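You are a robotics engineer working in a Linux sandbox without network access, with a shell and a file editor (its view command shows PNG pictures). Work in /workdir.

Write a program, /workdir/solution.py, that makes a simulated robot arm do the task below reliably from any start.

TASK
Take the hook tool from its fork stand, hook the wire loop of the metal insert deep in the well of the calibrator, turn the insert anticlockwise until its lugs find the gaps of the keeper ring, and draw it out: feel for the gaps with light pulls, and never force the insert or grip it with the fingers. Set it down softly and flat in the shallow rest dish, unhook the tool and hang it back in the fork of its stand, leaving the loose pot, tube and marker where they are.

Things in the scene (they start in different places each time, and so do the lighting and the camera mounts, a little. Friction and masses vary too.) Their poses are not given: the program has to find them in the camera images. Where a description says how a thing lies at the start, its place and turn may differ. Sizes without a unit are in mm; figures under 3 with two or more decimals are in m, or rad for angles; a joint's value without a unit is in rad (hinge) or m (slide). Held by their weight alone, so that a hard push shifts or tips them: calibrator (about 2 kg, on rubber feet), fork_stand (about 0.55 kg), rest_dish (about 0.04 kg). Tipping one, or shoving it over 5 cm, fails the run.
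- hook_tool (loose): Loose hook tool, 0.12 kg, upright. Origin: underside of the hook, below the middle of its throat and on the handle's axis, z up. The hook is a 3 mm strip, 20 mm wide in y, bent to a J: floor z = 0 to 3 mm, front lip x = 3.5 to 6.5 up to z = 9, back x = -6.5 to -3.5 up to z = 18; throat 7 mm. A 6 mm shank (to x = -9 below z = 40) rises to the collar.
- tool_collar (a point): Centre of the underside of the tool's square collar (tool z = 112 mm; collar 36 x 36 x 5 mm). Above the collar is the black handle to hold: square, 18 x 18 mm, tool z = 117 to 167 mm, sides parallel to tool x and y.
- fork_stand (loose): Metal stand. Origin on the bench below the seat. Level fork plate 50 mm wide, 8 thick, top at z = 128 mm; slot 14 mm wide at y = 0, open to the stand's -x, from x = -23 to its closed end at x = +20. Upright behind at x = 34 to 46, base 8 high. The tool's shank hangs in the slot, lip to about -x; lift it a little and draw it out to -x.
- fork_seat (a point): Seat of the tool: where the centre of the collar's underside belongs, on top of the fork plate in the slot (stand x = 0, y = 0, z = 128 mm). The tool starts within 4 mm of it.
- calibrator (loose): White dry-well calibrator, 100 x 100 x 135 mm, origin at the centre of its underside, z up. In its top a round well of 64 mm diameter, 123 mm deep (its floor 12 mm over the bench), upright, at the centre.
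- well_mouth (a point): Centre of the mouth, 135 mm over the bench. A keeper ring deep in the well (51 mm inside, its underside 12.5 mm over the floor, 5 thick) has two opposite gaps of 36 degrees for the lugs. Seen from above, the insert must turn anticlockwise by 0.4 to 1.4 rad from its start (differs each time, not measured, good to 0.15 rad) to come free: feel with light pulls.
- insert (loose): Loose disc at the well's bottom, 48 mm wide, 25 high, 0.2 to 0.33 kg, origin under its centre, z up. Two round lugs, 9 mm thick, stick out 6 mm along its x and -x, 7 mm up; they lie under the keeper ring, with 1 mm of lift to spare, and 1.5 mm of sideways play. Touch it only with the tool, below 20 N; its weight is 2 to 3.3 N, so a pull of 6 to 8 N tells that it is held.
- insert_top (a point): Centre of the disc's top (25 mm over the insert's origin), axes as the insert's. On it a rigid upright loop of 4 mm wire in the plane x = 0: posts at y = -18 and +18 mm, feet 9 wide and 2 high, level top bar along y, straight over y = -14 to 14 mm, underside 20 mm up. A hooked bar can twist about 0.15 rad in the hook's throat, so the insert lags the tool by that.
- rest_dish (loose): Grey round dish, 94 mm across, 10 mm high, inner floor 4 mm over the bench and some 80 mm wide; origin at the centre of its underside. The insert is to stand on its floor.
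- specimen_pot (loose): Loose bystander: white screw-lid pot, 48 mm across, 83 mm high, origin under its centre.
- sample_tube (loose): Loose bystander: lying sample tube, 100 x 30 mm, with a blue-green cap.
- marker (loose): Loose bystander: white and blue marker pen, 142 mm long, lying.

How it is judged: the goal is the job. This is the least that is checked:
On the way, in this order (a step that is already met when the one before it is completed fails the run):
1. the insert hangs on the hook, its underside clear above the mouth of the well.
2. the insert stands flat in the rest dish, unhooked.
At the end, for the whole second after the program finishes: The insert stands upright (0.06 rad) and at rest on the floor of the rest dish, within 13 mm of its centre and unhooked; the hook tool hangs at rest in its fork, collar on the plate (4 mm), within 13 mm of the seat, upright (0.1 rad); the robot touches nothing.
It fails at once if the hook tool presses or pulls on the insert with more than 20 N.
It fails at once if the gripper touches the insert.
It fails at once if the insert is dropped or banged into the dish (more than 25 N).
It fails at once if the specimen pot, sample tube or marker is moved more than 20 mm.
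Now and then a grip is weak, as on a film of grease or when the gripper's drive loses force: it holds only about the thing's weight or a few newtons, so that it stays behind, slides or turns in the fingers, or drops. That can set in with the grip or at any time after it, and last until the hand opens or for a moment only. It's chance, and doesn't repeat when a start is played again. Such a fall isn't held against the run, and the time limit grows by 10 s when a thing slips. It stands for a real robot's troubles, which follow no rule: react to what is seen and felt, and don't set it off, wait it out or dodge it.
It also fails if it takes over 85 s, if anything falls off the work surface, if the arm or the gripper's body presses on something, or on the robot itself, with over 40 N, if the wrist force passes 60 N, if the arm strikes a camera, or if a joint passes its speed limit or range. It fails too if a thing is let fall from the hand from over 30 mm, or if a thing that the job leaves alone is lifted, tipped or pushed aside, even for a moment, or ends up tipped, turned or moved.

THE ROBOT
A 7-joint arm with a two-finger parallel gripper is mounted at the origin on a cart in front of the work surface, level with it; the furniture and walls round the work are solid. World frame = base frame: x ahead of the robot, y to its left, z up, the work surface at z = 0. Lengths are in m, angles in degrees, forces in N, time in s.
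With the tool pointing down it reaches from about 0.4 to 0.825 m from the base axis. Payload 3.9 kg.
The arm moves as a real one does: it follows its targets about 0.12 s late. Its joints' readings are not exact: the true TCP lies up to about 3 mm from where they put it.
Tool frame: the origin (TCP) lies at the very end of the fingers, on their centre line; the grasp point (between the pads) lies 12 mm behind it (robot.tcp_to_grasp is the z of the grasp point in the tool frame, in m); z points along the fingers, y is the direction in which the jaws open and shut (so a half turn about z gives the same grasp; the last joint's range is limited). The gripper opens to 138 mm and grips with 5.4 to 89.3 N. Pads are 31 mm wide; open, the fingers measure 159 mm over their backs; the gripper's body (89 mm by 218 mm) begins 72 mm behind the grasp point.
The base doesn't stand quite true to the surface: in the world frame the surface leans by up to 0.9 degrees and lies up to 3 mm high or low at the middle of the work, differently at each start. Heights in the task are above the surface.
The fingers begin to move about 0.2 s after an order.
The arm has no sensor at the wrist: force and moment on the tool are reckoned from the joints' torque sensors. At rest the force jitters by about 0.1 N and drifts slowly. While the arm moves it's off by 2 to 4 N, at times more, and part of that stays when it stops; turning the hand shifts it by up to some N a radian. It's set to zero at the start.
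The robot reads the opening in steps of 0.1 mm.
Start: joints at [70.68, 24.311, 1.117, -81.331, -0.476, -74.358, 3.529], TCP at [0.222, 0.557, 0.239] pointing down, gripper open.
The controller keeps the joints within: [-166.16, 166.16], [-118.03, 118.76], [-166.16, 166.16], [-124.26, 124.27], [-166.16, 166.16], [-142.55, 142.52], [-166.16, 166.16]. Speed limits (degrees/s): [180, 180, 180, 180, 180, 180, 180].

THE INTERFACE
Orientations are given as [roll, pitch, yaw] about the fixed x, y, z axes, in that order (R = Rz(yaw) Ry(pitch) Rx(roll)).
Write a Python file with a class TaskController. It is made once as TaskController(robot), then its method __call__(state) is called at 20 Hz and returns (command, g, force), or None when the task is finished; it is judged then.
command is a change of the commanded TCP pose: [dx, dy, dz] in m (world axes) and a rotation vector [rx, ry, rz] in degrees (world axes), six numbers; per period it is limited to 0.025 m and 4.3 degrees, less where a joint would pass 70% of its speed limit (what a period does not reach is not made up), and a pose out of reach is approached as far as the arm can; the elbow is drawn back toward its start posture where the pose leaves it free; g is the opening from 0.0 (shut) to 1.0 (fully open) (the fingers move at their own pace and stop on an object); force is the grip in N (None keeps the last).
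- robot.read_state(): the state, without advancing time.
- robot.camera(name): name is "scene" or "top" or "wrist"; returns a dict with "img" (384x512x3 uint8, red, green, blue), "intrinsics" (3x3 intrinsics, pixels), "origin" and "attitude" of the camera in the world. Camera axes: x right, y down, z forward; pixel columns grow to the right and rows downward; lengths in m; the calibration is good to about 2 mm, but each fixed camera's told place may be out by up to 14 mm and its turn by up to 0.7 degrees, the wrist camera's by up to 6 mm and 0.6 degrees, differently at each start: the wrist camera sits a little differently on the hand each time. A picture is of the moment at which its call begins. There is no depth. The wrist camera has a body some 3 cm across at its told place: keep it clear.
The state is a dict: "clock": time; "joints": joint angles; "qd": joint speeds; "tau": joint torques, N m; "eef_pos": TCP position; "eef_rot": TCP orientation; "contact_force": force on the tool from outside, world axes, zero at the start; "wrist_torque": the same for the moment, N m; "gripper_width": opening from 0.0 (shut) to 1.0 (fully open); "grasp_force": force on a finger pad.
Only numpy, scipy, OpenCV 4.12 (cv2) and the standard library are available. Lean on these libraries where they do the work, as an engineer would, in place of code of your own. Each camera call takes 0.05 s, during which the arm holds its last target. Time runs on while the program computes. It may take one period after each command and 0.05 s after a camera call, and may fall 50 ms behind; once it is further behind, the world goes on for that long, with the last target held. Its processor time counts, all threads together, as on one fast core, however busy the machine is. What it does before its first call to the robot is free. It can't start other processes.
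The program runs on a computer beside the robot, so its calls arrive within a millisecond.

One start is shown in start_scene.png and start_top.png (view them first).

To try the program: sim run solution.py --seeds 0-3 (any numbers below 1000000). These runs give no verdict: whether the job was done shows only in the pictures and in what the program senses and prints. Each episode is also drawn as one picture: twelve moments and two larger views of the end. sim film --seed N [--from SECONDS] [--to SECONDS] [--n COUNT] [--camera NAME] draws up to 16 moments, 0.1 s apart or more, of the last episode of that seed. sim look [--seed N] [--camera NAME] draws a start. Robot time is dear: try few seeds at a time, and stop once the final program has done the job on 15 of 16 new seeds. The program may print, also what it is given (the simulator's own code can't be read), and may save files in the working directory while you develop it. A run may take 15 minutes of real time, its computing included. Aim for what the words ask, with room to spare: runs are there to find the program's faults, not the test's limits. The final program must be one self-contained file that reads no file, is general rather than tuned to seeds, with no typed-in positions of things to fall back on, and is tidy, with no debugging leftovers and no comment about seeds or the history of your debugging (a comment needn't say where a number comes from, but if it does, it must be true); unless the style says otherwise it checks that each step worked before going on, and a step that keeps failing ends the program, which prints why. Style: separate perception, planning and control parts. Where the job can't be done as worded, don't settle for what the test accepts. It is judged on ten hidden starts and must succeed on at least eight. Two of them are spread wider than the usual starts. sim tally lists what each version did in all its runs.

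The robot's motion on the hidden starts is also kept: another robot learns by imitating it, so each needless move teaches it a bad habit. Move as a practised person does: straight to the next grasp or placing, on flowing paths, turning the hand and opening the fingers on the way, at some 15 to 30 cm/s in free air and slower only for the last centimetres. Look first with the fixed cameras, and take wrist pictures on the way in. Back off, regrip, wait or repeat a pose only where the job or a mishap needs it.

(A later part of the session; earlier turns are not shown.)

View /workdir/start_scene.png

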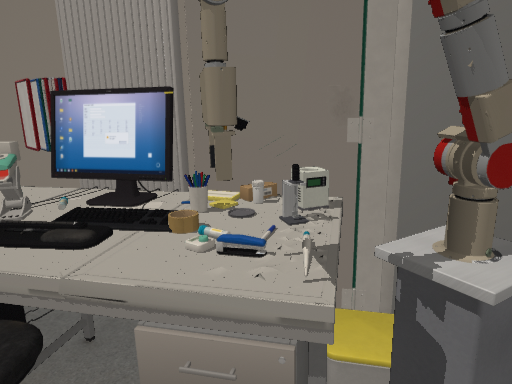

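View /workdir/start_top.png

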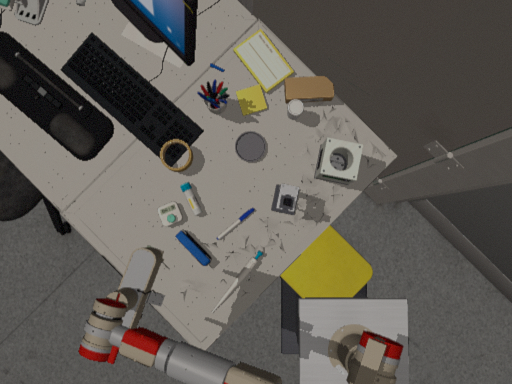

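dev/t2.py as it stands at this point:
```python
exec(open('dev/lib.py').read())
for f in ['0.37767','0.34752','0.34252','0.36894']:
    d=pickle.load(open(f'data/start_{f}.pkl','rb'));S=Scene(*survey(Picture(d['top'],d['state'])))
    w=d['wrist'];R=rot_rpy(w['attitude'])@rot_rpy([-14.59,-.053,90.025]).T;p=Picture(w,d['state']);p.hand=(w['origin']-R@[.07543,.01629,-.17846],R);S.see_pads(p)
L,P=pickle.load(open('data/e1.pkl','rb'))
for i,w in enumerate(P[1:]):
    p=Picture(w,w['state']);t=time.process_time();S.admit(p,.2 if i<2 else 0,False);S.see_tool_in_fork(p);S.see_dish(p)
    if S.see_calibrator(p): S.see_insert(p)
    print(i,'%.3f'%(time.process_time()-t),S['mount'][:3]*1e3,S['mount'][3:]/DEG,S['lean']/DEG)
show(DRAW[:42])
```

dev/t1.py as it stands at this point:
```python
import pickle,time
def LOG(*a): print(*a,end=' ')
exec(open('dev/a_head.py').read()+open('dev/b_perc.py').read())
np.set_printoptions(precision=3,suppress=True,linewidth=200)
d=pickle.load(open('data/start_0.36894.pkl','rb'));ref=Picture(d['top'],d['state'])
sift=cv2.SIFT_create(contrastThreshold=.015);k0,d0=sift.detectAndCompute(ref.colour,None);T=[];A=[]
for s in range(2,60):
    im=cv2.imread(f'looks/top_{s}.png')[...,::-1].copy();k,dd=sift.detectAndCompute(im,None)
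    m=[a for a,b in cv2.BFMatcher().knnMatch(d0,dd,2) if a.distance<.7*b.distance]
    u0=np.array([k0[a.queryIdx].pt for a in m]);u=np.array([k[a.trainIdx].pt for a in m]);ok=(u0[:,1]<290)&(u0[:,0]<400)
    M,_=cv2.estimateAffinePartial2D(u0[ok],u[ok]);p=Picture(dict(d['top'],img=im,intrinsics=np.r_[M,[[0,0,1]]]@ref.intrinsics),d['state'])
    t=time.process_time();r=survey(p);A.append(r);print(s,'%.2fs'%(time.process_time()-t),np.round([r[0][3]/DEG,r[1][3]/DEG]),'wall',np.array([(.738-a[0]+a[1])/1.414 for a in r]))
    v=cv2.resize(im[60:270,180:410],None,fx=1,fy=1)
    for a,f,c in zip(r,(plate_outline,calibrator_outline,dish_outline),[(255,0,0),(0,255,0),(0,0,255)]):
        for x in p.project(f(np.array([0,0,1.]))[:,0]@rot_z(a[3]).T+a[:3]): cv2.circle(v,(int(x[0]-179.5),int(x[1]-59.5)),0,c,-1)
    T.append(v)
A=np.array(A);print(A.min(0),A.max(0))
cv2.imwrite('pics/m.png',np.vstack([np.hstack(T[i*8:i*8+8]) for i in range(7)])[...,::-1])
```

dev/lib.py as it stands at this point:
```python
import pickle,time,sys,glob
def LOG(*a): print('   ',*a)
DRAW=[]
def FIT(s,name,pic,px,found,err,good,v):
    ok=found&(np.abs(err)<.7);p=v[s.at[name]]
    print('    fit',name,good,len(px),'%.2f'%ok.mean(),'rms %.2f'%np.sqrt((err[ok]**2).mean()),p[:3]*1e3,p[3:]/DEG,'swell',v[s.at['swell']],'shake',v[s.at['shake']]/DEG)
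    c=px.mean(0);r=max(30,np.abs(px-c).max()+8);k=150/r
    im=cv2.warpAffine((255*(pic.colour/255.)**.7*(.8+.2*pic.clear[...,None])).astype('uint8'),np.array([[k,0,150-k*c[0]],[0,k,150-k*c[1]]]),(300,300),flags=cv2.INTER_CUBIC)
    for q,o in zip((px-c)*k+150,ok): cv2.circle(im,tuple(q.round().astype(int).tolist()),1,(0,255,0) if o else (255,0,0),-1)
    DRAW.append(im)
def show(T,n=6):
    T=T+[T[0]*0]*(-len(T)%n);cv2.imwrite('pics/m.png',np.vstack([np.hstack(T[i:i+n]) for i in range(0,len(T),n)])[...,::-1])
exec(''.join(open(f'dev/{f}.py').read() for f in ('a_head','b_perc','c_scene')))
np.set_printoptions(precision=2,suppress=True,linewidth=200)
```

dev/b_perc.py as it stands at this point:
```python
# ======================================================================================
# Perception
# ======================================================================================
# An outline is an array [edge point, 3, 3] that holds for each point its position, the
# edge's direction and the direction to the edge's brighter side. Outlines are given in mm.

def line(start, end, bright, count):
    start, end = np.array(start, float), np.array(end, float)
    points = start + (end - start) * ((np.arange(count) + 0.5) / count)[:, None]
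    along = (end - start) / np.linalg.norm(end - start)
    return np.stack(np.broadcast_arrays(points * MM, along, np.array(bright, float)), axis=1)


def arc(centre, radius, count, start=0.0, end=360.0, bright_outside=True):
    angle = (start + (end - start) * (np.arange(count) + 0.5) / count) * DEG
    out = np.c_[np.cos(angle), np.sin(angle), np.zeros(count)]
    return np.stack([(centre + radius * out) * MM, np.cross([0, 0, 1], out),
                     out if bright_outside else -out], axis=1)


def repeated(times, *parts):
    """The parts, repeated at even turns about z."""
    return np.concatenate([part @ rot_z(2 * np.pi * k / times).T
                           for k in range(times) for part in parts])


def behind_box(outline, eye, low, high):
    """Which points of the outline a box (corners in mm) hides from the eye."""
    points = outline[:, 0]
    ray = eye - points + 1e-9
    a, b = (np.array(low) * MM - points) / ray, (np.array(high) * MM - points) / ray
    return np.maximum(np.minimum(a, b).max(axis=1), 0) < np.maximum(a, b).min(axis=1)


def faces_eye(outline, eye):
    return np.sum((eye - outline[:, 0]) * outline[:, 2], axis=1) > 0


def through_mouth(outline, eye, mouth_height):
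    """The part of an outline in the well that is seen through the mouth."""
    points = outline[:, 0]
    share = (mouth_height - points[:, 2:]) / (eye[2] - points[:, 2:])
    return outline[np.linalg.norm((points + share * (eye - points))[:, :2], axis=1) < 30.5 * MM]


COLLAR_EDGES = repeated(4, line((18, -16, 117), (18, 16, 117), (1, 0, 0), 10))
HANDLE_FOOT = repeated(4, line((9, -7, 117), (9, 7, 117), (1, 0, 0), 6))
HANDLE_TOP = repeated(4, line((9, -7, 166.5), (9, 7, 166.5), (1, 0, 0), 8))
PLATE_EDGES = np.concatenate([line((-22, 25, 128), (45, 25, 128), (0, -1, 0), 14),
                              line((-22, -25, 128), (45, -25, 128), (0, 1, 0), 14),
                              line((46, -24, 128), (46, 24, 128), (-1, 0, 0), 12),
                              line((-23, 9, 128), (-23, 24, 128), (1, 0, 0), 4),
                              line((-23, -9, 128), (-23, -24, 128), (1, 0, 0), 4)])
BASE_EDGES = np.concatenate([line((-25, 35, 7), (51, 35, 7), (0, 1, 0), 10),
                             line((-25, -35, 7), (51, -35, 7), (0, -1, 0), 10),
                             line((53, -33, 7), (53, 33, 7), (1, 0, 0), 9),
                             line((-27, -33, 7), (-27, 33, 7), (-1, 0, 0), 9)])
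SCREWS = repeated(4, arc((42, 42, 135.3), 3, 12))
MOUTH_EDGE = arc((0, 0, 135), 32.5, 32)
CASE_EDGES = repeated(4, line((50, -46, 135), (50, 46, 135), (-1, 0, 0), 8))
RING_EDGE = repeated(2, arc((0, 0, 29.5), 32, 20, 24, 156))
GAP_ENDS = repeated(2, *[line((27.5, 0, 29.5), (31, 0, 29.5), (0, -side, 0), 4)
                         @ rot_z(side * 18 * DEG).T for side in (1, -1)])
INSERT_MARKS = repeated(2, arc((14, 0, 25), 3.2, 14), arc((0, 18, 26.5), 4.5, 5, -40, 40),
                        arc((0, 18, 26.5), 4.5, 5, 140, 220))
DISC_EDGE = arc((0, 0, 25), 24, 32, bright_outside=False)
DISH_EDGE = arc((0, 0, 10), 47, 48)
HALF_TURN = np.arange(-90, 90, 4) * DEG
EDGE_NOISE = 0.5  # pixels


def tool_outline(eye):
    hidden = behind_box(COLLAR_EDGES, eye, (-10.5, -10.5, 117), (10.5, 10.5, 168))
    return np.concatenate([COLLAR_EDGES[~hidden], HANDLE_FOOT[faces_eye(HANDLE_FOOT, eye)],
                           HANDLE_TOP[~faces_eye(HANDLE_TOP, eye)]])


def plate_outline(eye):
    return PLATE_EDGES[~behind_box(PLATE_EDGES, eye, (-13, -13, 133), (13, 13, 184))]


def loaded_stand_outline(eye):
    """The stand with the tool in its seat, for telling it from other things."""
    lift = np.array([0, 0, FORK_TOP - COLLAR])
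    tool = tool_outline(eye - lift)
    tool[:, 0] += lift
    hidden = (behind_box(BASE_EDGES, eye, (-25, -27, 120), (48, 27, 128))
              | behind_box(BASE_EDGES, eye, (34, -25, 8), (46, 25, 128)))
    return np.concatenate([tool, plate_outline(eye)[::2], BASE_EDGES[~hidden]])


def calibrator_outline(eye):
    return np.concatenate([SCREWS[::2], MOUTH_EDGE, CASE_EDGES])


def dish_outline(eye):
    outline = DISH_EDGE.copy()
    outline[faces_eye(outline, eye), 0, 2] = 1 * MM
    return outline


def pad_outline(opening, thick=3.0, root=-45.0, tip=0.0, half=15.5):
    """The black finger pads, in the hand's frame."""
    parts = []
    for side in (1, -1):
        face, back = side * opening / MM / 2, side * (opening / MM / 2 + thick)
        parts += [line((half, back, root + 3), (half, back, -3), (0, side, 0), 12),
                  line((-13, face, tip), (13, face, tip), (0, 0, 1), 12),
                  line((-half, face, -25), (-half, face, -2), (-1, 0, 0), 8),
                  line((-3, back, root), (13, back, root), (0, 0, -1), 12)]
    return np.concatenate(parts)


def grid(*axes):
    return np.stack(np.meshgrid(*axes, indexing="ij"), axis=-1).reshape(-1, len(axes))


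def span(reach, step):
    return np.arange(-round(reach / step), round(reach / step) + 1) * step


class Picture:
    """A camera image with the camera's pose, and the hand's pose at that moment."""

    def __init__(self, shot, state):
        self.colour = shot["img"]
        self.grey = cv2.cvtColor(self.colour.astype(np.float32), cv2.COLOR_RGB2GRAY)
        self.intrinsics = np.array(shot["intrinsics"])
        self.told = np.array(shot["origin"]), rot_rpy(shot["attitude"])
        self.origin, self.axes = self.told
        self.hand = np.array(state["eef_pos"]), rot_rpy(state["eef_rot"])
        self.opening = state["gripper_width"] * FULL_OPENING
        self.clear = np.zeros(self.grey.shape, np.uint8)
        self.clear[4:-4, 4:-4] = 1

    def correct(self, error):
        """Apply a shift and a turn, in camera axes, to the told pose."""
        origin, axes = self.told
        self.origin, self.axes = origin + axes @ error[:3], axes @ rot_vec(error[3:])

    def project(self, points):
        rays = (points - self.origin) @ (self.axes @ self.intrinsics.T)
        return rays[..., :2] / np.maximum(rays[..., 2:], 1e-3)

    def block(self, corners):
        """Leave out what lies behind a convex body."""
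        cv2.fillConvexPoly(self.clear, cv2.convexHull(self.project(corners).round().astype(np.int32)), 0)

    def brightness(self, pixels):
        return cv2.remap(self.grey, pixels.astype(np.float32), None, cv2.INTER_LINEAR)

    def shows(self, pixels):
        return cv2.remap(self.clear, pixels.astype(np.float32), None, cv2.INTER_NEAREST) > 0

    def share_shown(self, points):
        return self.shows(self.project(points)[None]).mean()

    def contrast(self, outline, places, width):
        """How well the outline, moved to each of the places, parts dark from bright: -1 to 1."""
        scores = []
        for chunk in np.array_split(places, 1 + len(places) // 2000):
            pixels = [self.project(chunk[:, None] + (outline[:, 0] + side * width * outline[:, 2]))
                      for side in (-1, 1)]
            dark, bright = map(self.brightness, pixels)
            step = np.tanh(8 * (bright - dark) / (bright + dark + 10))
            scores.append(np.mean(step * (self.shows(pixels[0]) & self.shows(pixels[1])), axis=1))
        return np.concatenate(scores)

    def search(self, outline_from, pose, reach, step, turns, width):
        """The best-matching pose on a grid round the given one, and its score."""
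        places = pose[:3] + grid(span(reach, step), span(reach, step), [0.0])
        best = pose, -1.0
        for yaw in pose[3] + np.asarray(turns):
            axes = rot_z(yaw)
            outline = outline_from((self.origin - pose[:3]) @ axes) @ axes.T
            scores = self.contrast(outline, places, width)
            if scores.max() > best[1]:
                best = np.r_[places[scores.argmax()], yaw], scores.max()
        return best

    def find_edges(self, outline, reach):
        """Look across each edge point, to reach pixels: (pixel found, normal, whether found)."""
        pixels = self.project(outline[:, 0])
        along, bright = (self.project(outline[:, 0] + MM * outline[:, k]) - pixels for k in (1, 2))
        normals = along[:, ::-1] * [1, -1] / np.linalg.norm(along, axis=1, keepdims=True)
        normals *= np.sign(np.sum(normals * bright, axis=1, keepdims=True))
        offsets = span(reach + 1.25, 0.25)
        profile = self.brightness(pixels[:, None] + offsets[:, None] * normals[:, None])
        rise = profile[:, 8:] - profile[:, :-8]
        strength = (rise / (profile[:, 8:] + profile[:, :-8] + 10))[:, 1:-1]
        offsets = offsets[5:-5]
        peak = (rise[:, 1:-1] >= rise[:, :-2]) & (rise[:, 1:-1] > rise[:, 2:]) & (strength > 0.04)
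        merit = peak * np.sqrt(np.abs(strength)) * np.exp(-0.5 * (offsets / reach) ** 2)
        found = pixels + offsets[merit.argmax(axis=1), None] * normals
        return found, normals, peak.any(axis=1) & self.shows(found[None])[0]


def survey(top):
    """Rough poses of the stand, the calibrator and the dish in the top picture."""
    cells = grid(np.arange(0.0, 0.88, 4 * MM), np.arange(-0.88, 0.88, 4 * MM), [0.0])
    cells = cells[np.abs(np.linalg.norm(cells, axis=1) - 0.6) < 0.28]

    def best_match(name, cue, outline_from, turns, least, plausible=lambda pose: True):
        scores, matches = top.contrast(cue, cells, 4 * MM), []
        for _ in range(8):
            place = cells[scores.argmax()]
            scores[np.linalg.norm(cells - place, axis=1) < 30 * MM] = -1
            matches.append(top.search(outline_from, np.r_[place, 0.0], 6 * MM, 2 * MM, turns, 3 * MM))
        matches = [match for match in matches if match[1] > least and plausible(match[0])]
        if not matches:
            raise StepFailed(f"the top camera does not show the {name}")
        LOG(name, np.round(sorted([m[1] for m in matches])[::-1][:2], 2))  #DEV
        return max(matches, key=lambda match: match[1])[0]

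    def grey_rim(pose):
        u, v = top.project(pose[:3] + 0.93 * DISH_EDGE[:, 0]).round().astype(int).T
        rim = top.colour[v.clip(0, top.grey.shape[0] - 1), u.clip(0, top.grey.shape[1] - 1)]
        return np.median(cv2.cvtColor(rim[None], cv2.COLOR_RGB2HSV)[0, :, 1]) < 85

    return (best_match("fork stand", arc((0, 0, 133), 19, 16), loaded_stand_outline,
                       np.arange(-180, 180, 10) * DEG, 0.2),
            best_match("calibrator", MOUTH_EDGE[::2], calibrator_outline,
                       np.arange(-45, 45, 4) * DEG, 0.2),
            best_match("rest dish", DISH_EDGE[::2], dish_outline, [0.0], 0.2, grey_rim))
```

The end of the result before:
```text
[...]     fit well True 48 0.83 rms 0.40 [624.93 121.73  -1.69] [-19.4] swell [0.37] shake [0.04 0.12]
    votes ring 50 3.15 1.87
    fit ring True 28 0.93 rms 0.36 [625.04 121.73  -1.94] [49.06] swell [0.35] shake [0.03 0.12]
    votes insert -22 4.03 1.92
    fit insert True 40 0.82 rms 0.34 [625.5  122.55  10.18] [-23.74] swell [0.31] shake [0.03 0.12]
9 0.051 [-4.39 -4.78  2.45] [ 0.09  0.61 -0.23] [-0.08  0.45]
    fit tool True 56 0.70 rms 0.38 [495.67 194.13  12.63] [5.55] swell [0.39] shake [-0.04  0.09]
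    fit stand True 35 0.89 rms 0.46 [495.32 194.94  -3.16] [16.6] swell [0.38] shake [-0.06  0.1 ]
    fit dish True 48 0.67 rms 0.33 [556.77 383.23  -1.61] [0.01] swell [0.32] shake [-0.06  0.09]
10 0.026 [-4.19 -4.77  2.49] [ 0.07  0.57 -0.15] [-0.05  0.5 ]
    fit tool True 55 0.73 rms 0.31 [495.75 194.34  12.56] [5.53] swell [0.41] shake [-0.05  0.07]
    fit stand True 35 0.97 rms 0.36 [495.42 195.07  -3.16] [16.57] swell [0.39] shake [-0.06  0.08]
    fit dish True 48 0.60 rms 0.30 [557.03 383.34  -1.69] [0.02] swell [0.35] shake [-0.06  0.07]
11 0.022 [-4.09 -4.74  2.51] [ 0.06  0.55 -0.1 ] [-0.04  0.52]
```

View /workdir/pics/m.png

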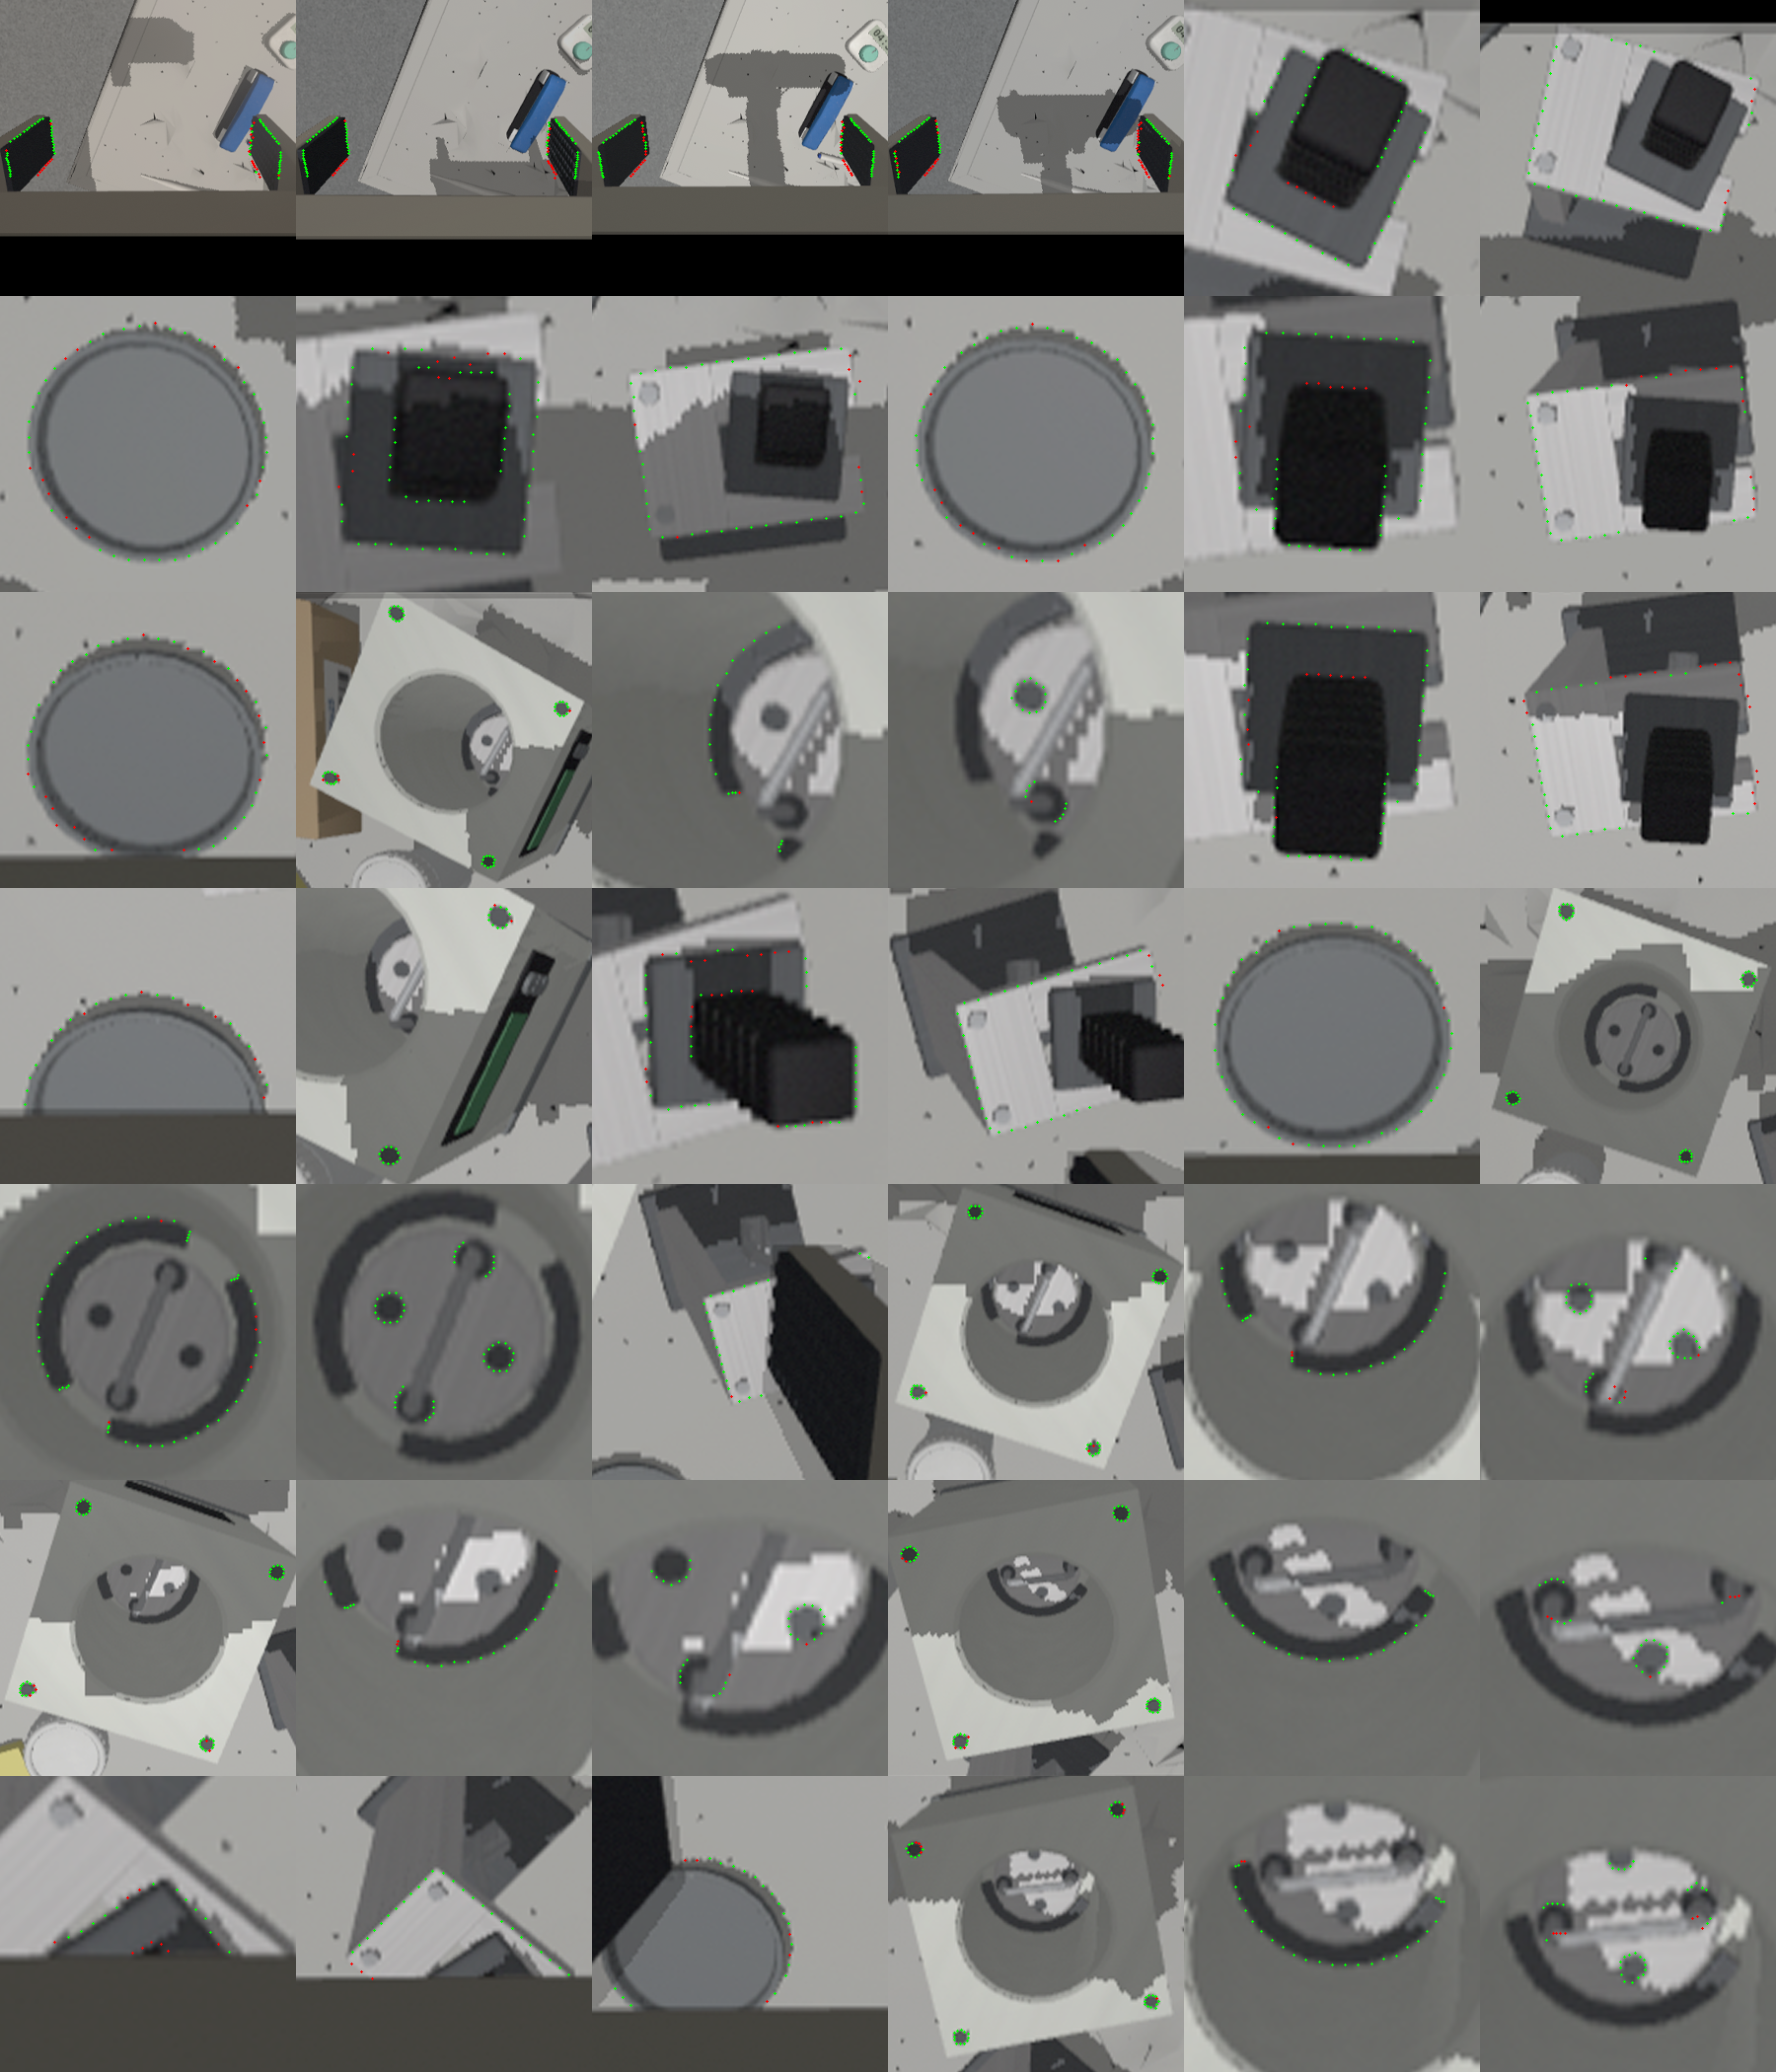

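```bash
cd /workdir; export OMP_NUM_THREADS=1; for s in $(seq 0 79); do f=$(sim look --seed $s --camera wrist | awk '{print $2}'); mv $f looks/wrist_$s.png; done
cat > dev/t3.py <<'E'
exec(open('dev/lib.py').read())
from scipy.optimize import least_squares
d=pickle.load(open('data/start_0.36894.pkl','rb'));K=d['wrist']['intrinsics']
def pic(s):
    return Picture(dict(img=cv2.imread(f'looks/wrist_{s}.png')[...,::-1].copy(),intrinsics=K,origin=[.07543,.01629,-.17846],attitude=[-14.59,-.053,90.025]),dict(eef_pos=[0,0,0.],eef_rot=[0,0,0],gripper_width=.9996))
FIT=lambda *a:0
p0=pad_outline;g=np.array([3,-45,0,15.5]);z=np.zeros(4)
for it in range(4):
    pad_outline=lambda o:p0(o,*g);M=[];D=[];acc=0
    for s in range(80):
        S=Scene(z,z,z);p=pic(s);S.see_pads(p);M.append(S['mount']);o=pad_outline(p.opening);px,n,f=p.find_edges(o,3)
        uv=p.project(o[:,0]);p.correct(np.zeros(6));u0=p.project(o[:,0]);_,n,_=p.find_edges(o,3)
        D.append(np.where(f,((px-u0)*n).sum(1),np.nan));acc=acc+cv2.warpPerspective(p.colour,cv2.findHomography(uv,u0)[0],(512,384))/80
        D[-1]=np.c_[D[-1]-((uv-u0)*n).sum(1),((uv-u0)*n).sum(1)]
    M=np.array(M)/np.r_[[MM]*3,[DEG]*3];D=np.array(D);m=np.nanmedian(D[...,0],0)+D[...,1].mean(0)
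    print(g,M.mean(0),M.std(0),np.abs(M).max(0))
    r=least_squares(lambda x:((p.project(p0(p.opening,*x)[:,0])-u0)*n).sum(1)-m,g);g=r.x
print(g,r.fun,np.nanstd(D[...,0],0))
im=cv2.resize((255*(acc/255)**.5).astype('uint8'),None,fx=8,fy=8,interpolation=cv2.INTER_CUBIC)
for q in p.project(p0(p.opening,*g)[:,0]): cv2.circle(im,tuple((q*8+3.5).round().astype(int).tolist()),2,(255,0,0),-1)
cv2.imwrite('pics/m.png',np.hstack([im[1650:2650,100:1000],im[1650:2650,2600:3500]])[...,::-1])
E
python3 dev/t3.py
```

View /workdir/pics/m.png

```text
[  3.  -45.    0.   15.5] [-0.98 -1.18  1.07  0.01  0.34 -0.18] [2.31 2.8  3.01 0.1  0.32 0.45] [5.73 6.67 6.29 0.21 1.02 1.14]
[  2.53 -47.33  -1.78  15.01] [-0.97 -0.35 -0.24 -0.08  0.27 -0.41] [2.51 2.69 2.98 0.12 0.26 0.38] [6.25 5.83 6.73 0.33 0.88 1.02]
[  3.1  -46.07  -1.8   14.21] [ 0.13  0.11 -0.13 -0.02  0.01 -0.28] [2.54 2.74 2.94 0.11 0.27 0.38] [5.78 6.18 6.49 0.3  0.57 1.11]
[  2.98 -46.07  -2.03  14.26] [ 0.85  0.18 -0.19 -0.04 -0.18 -0.21] [2.53 2.73 2.89 0.11 0.22 0.35] [6.21 6.04 6.29 0.33 0.67 1.01]
[  2.76 -46.12  -1.85  14.41] [ 0.52  0.73  0.69  0.66  0.63  0.59  0.56  0.53  0.5   0.48  0.45  0.55 -1.37 -0.11 -0.6  -1.09 -0.08 -1.07  0.19 -0.3  -1.04  0.22 -0.77 -0.01  0.68  0.46  0.49  0.52  0.55  0.58  0.61  0.38  0.8
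  0.8   1.04  1.03  0.77  0.76  1.    0.75  0.99  0.73  0.97  1.46 -1.63 -1.58 -1.54 -1.49 -1.45 -1.41 -1.37 -1.33 -1.3  -1.26 -1.23 -1.19  0.32  0.31  0.3   0.29  0.28  0.27  0.27  0.26  0.25  0.49
  0.23  0.47  1.62  1.45  1.54  1.5   1.47  1.43  1.4   1.36 -0.49 -0.49 -0.73 -0.73 -0.72 -0.47 -0.71 -0.71 -0.7  -0.7  -0.69  0.06] [0.2  0.22 0.2  0.19 0.18 0.18 0.2  0.2  0.21 0.21 0.24 0.22 0.53 1.52 0.9  1.05 1.49 0.84 1.15 1.09 1.21 1.43 0.9  1.17 0.25 0.21 0.27 0.24 0.23 0.24 0.26 0.23 0.24 0.31 0.32 0.36 0.29 0.29 0.3
 0.37 0.26 0.32 0.31 0.61 0.17 0.19 0.17 0.15 0.16 0.15 0.15 0.15 0.17 0.14 0.17 0.25 0.28 0.41 0.29 0.27 0.29 0.29 0.35 0.29 0.34 0.34 0.34 0.36 0.19 0.22 0.24 0.26 0.26 0.2  0.23 0.24 0.37 0.42
 0.47 0.41 0.34 0.39 0.35 0.32 0.34 0.37 0.38 1.01]
```

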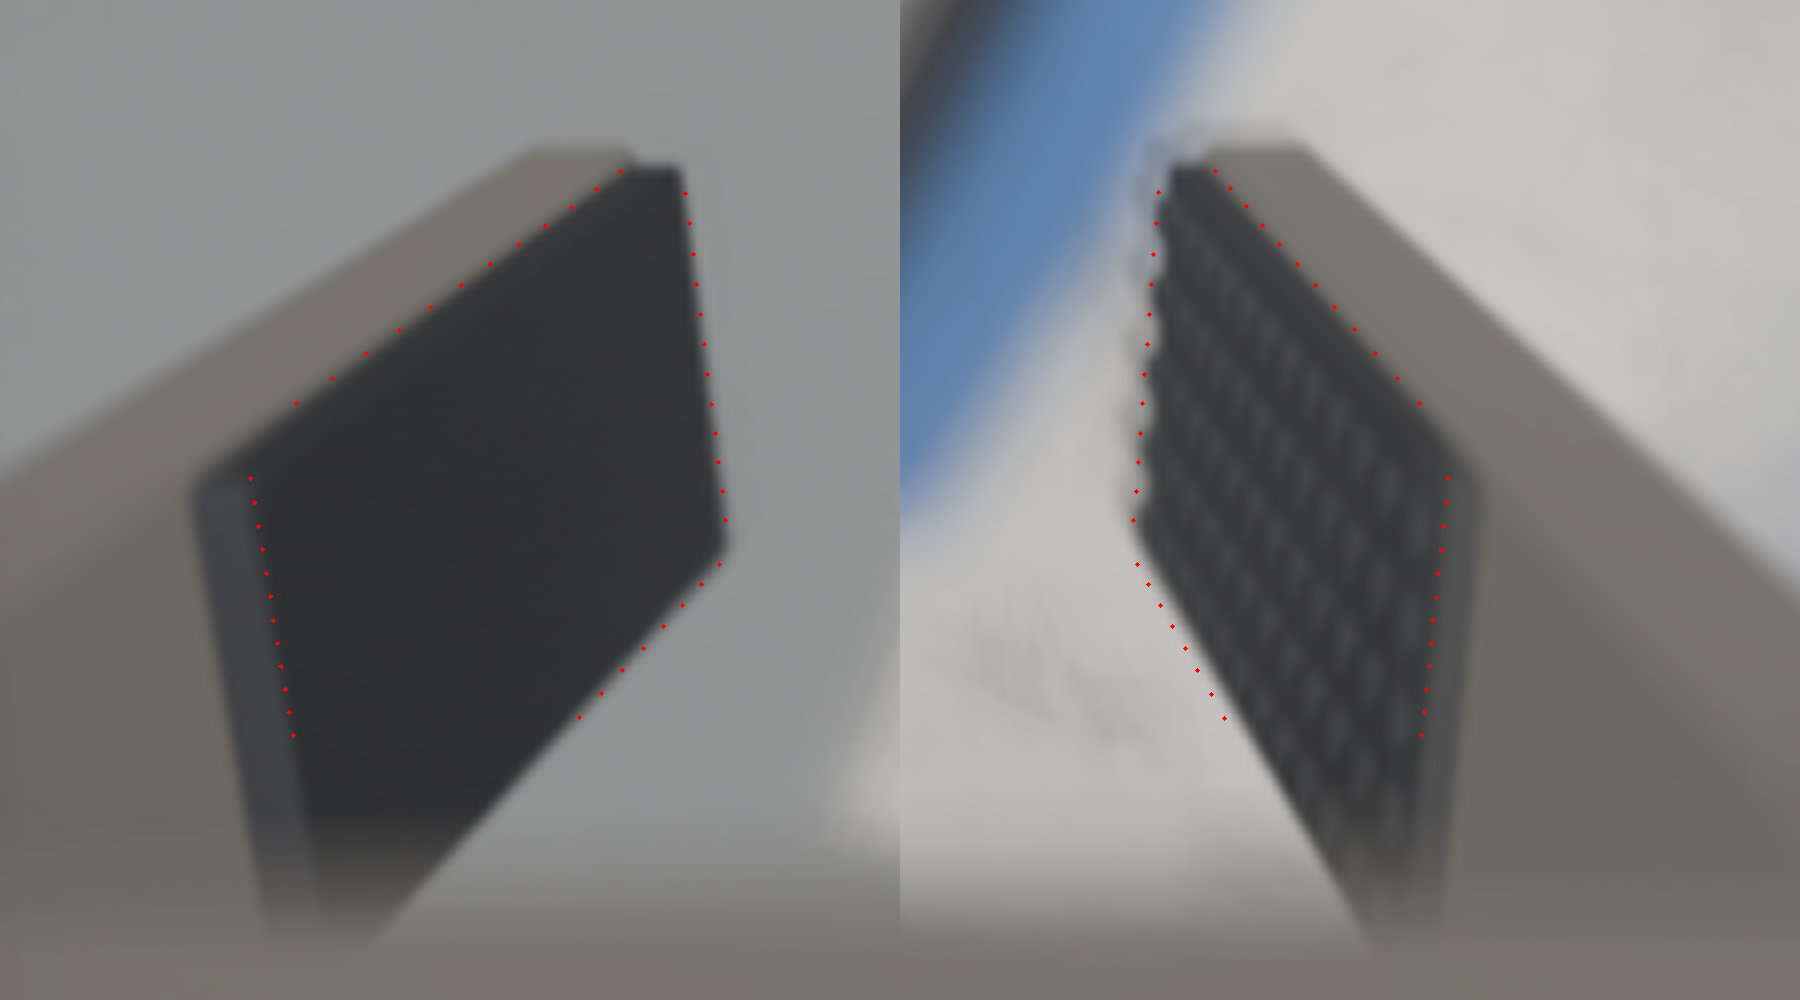

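```bash
cd /workdir; export OMP_NUM_THREADS=1; python3 - <<'E'
s=open('dev/b_perc.py').read()
a=s.index('def pad_outline');b=s.index('def grid')
s=s[:a]+'''def pad_outline(opening, *g):
    parts = []
    for side, near, face, far, root in np.c_[[1,-1],np.reshape(g,(2,4))]:
        face, back = side * (opening / MM / 2 + face), side * (opening / MM / 2 + 3)
        parts += [line((near, back, -46), (near, back, -4), (0, side, 0), 14),
                  line((-12, face, -2), (12, face, -2), (0, 0, 1), 14),
                  line((far, face, -28), (far, face, -4), (-1, 0, 0), 8),
                  line((1, back, root), (12, back, root), (0, 0, -1), 12)]
    return np.concatenate(parts)


'''+s[b:]
open('dev/b_perc.py','w').write(s)
E
sed -i 's/g=np.array(\[3,-45,0,15.5\])/g=np.array([14.4,0,-14.4,-50]*2)/' dev/t3.py; python3 dev/t3.py
```

```text
[ 14.4   0.  -14.4 -50.   14.4   0.  -14.4 -50. ] [ 1.66 -0.06 -0.26 -0.1  -0.33 -0.07] [2.29 2.77 2.66 0.11 0.19 0.22] [6.31 5.31 5.96 0.37 0.8  0.49]
[ 13.75  -0.68 -12.7  -47.93  15.03   0.03 -13.37 -50.56] [-0.11 -0.07 -0.08 -0.02  0.03 -0.  ] [2.39 2.76 2.64 0.16 0.2  0.23] [4.95 5.43 5.62 0.35 0.5  0.45]
[ 13.73  -0.68 -12.73 -47.92  15.02   0.03 -13.36 -50.53] [-0.07 -0.07 -0.06 -0.02  0.02  0.  ] [2.39 2.76 2.64 0.15 0.2  0.23] [4.9  5.36 5.64 0.36 0.52 0.45]
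[ 13.73  -0.69 -12.72 -47.91  15.02   0.04 -13.37 -50.53] [-0.04 -0.07 -0.04 -0.02  0.01  0.  ] [2.39 2.76 2.64 0.15 0.2  0.23] [4.86 5.32 5.59 0.38 0.5  0.46]
[ 13.73  -0.69 -12.72 -47.91  15.02   0.03 -13.36 -50.53] [ 0.    0.    0.    0.    0.    0.    0.   -0.   -0.   -0.   -0.   -0.   -0.   -0.   -0.53  0.22  0.47 -0.53 -0.03  0.72 -0.53 -0.4   0.72 -0.03 -0.53  0.73  0.23 -0.52  0.    0.    0.    0.   -0.
 -0.   -0.   -0.    0.    0.    0.    0.    0.    0.   -0.   -0.   -0.   -0.   -0.   -0.    0.02  0.01  0.01  0.01  0.01  0.   -0.   -0.   -0.01 -0.01 -0.01 -0.01 -0.01 -0.02  0.01  0.01  0.01  0.01
  0.01  0.01  0.01  0.01  0.01  0.01 -0.11  0.01  0.01  0.01 -0.01 -0.01 -0.   -0.    0.    0.    0.01  0.01  0.    0.    0.    0.    0.    0.   -0.   -0.   -0.   -0.   -0.   -0.  ] [0.15 0.15 0.15 0.14 0.15 0.16 0.14 0.16 0.16 0.15 0.16 0.18 0.17 0.16 0.26 0.31 0.42 0.31 0.39 0.34 0.26 0.37 0.24 0.25 0.27 0.36 0.48 0.3  0.19 0.24 0.21 0.2  0.19 0.18 0.18 0.17 0.21 0.25 0.24
 0.23 0.24 0.2  0.24 0.24 0.23 0.21 0.21 0.25 0.16 0.17 0.15 0.15 0.17 0.15 0.16 0.13 0.17 0.14 0.16 0.16 0.18 0.17 0.27 0.27 0.31 0.26 0.28 0.29 0.3  0.28 0.34 0.27 0.27 0.29 0.25 0.31 0.22 0.22
 0.23 0.23 0.27 0.23 0.22 0.24 0.24 0.23 0.23 0.23 0.22 0.23 0.25 0.21 0.22 0.25 0.22 0.21]
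```

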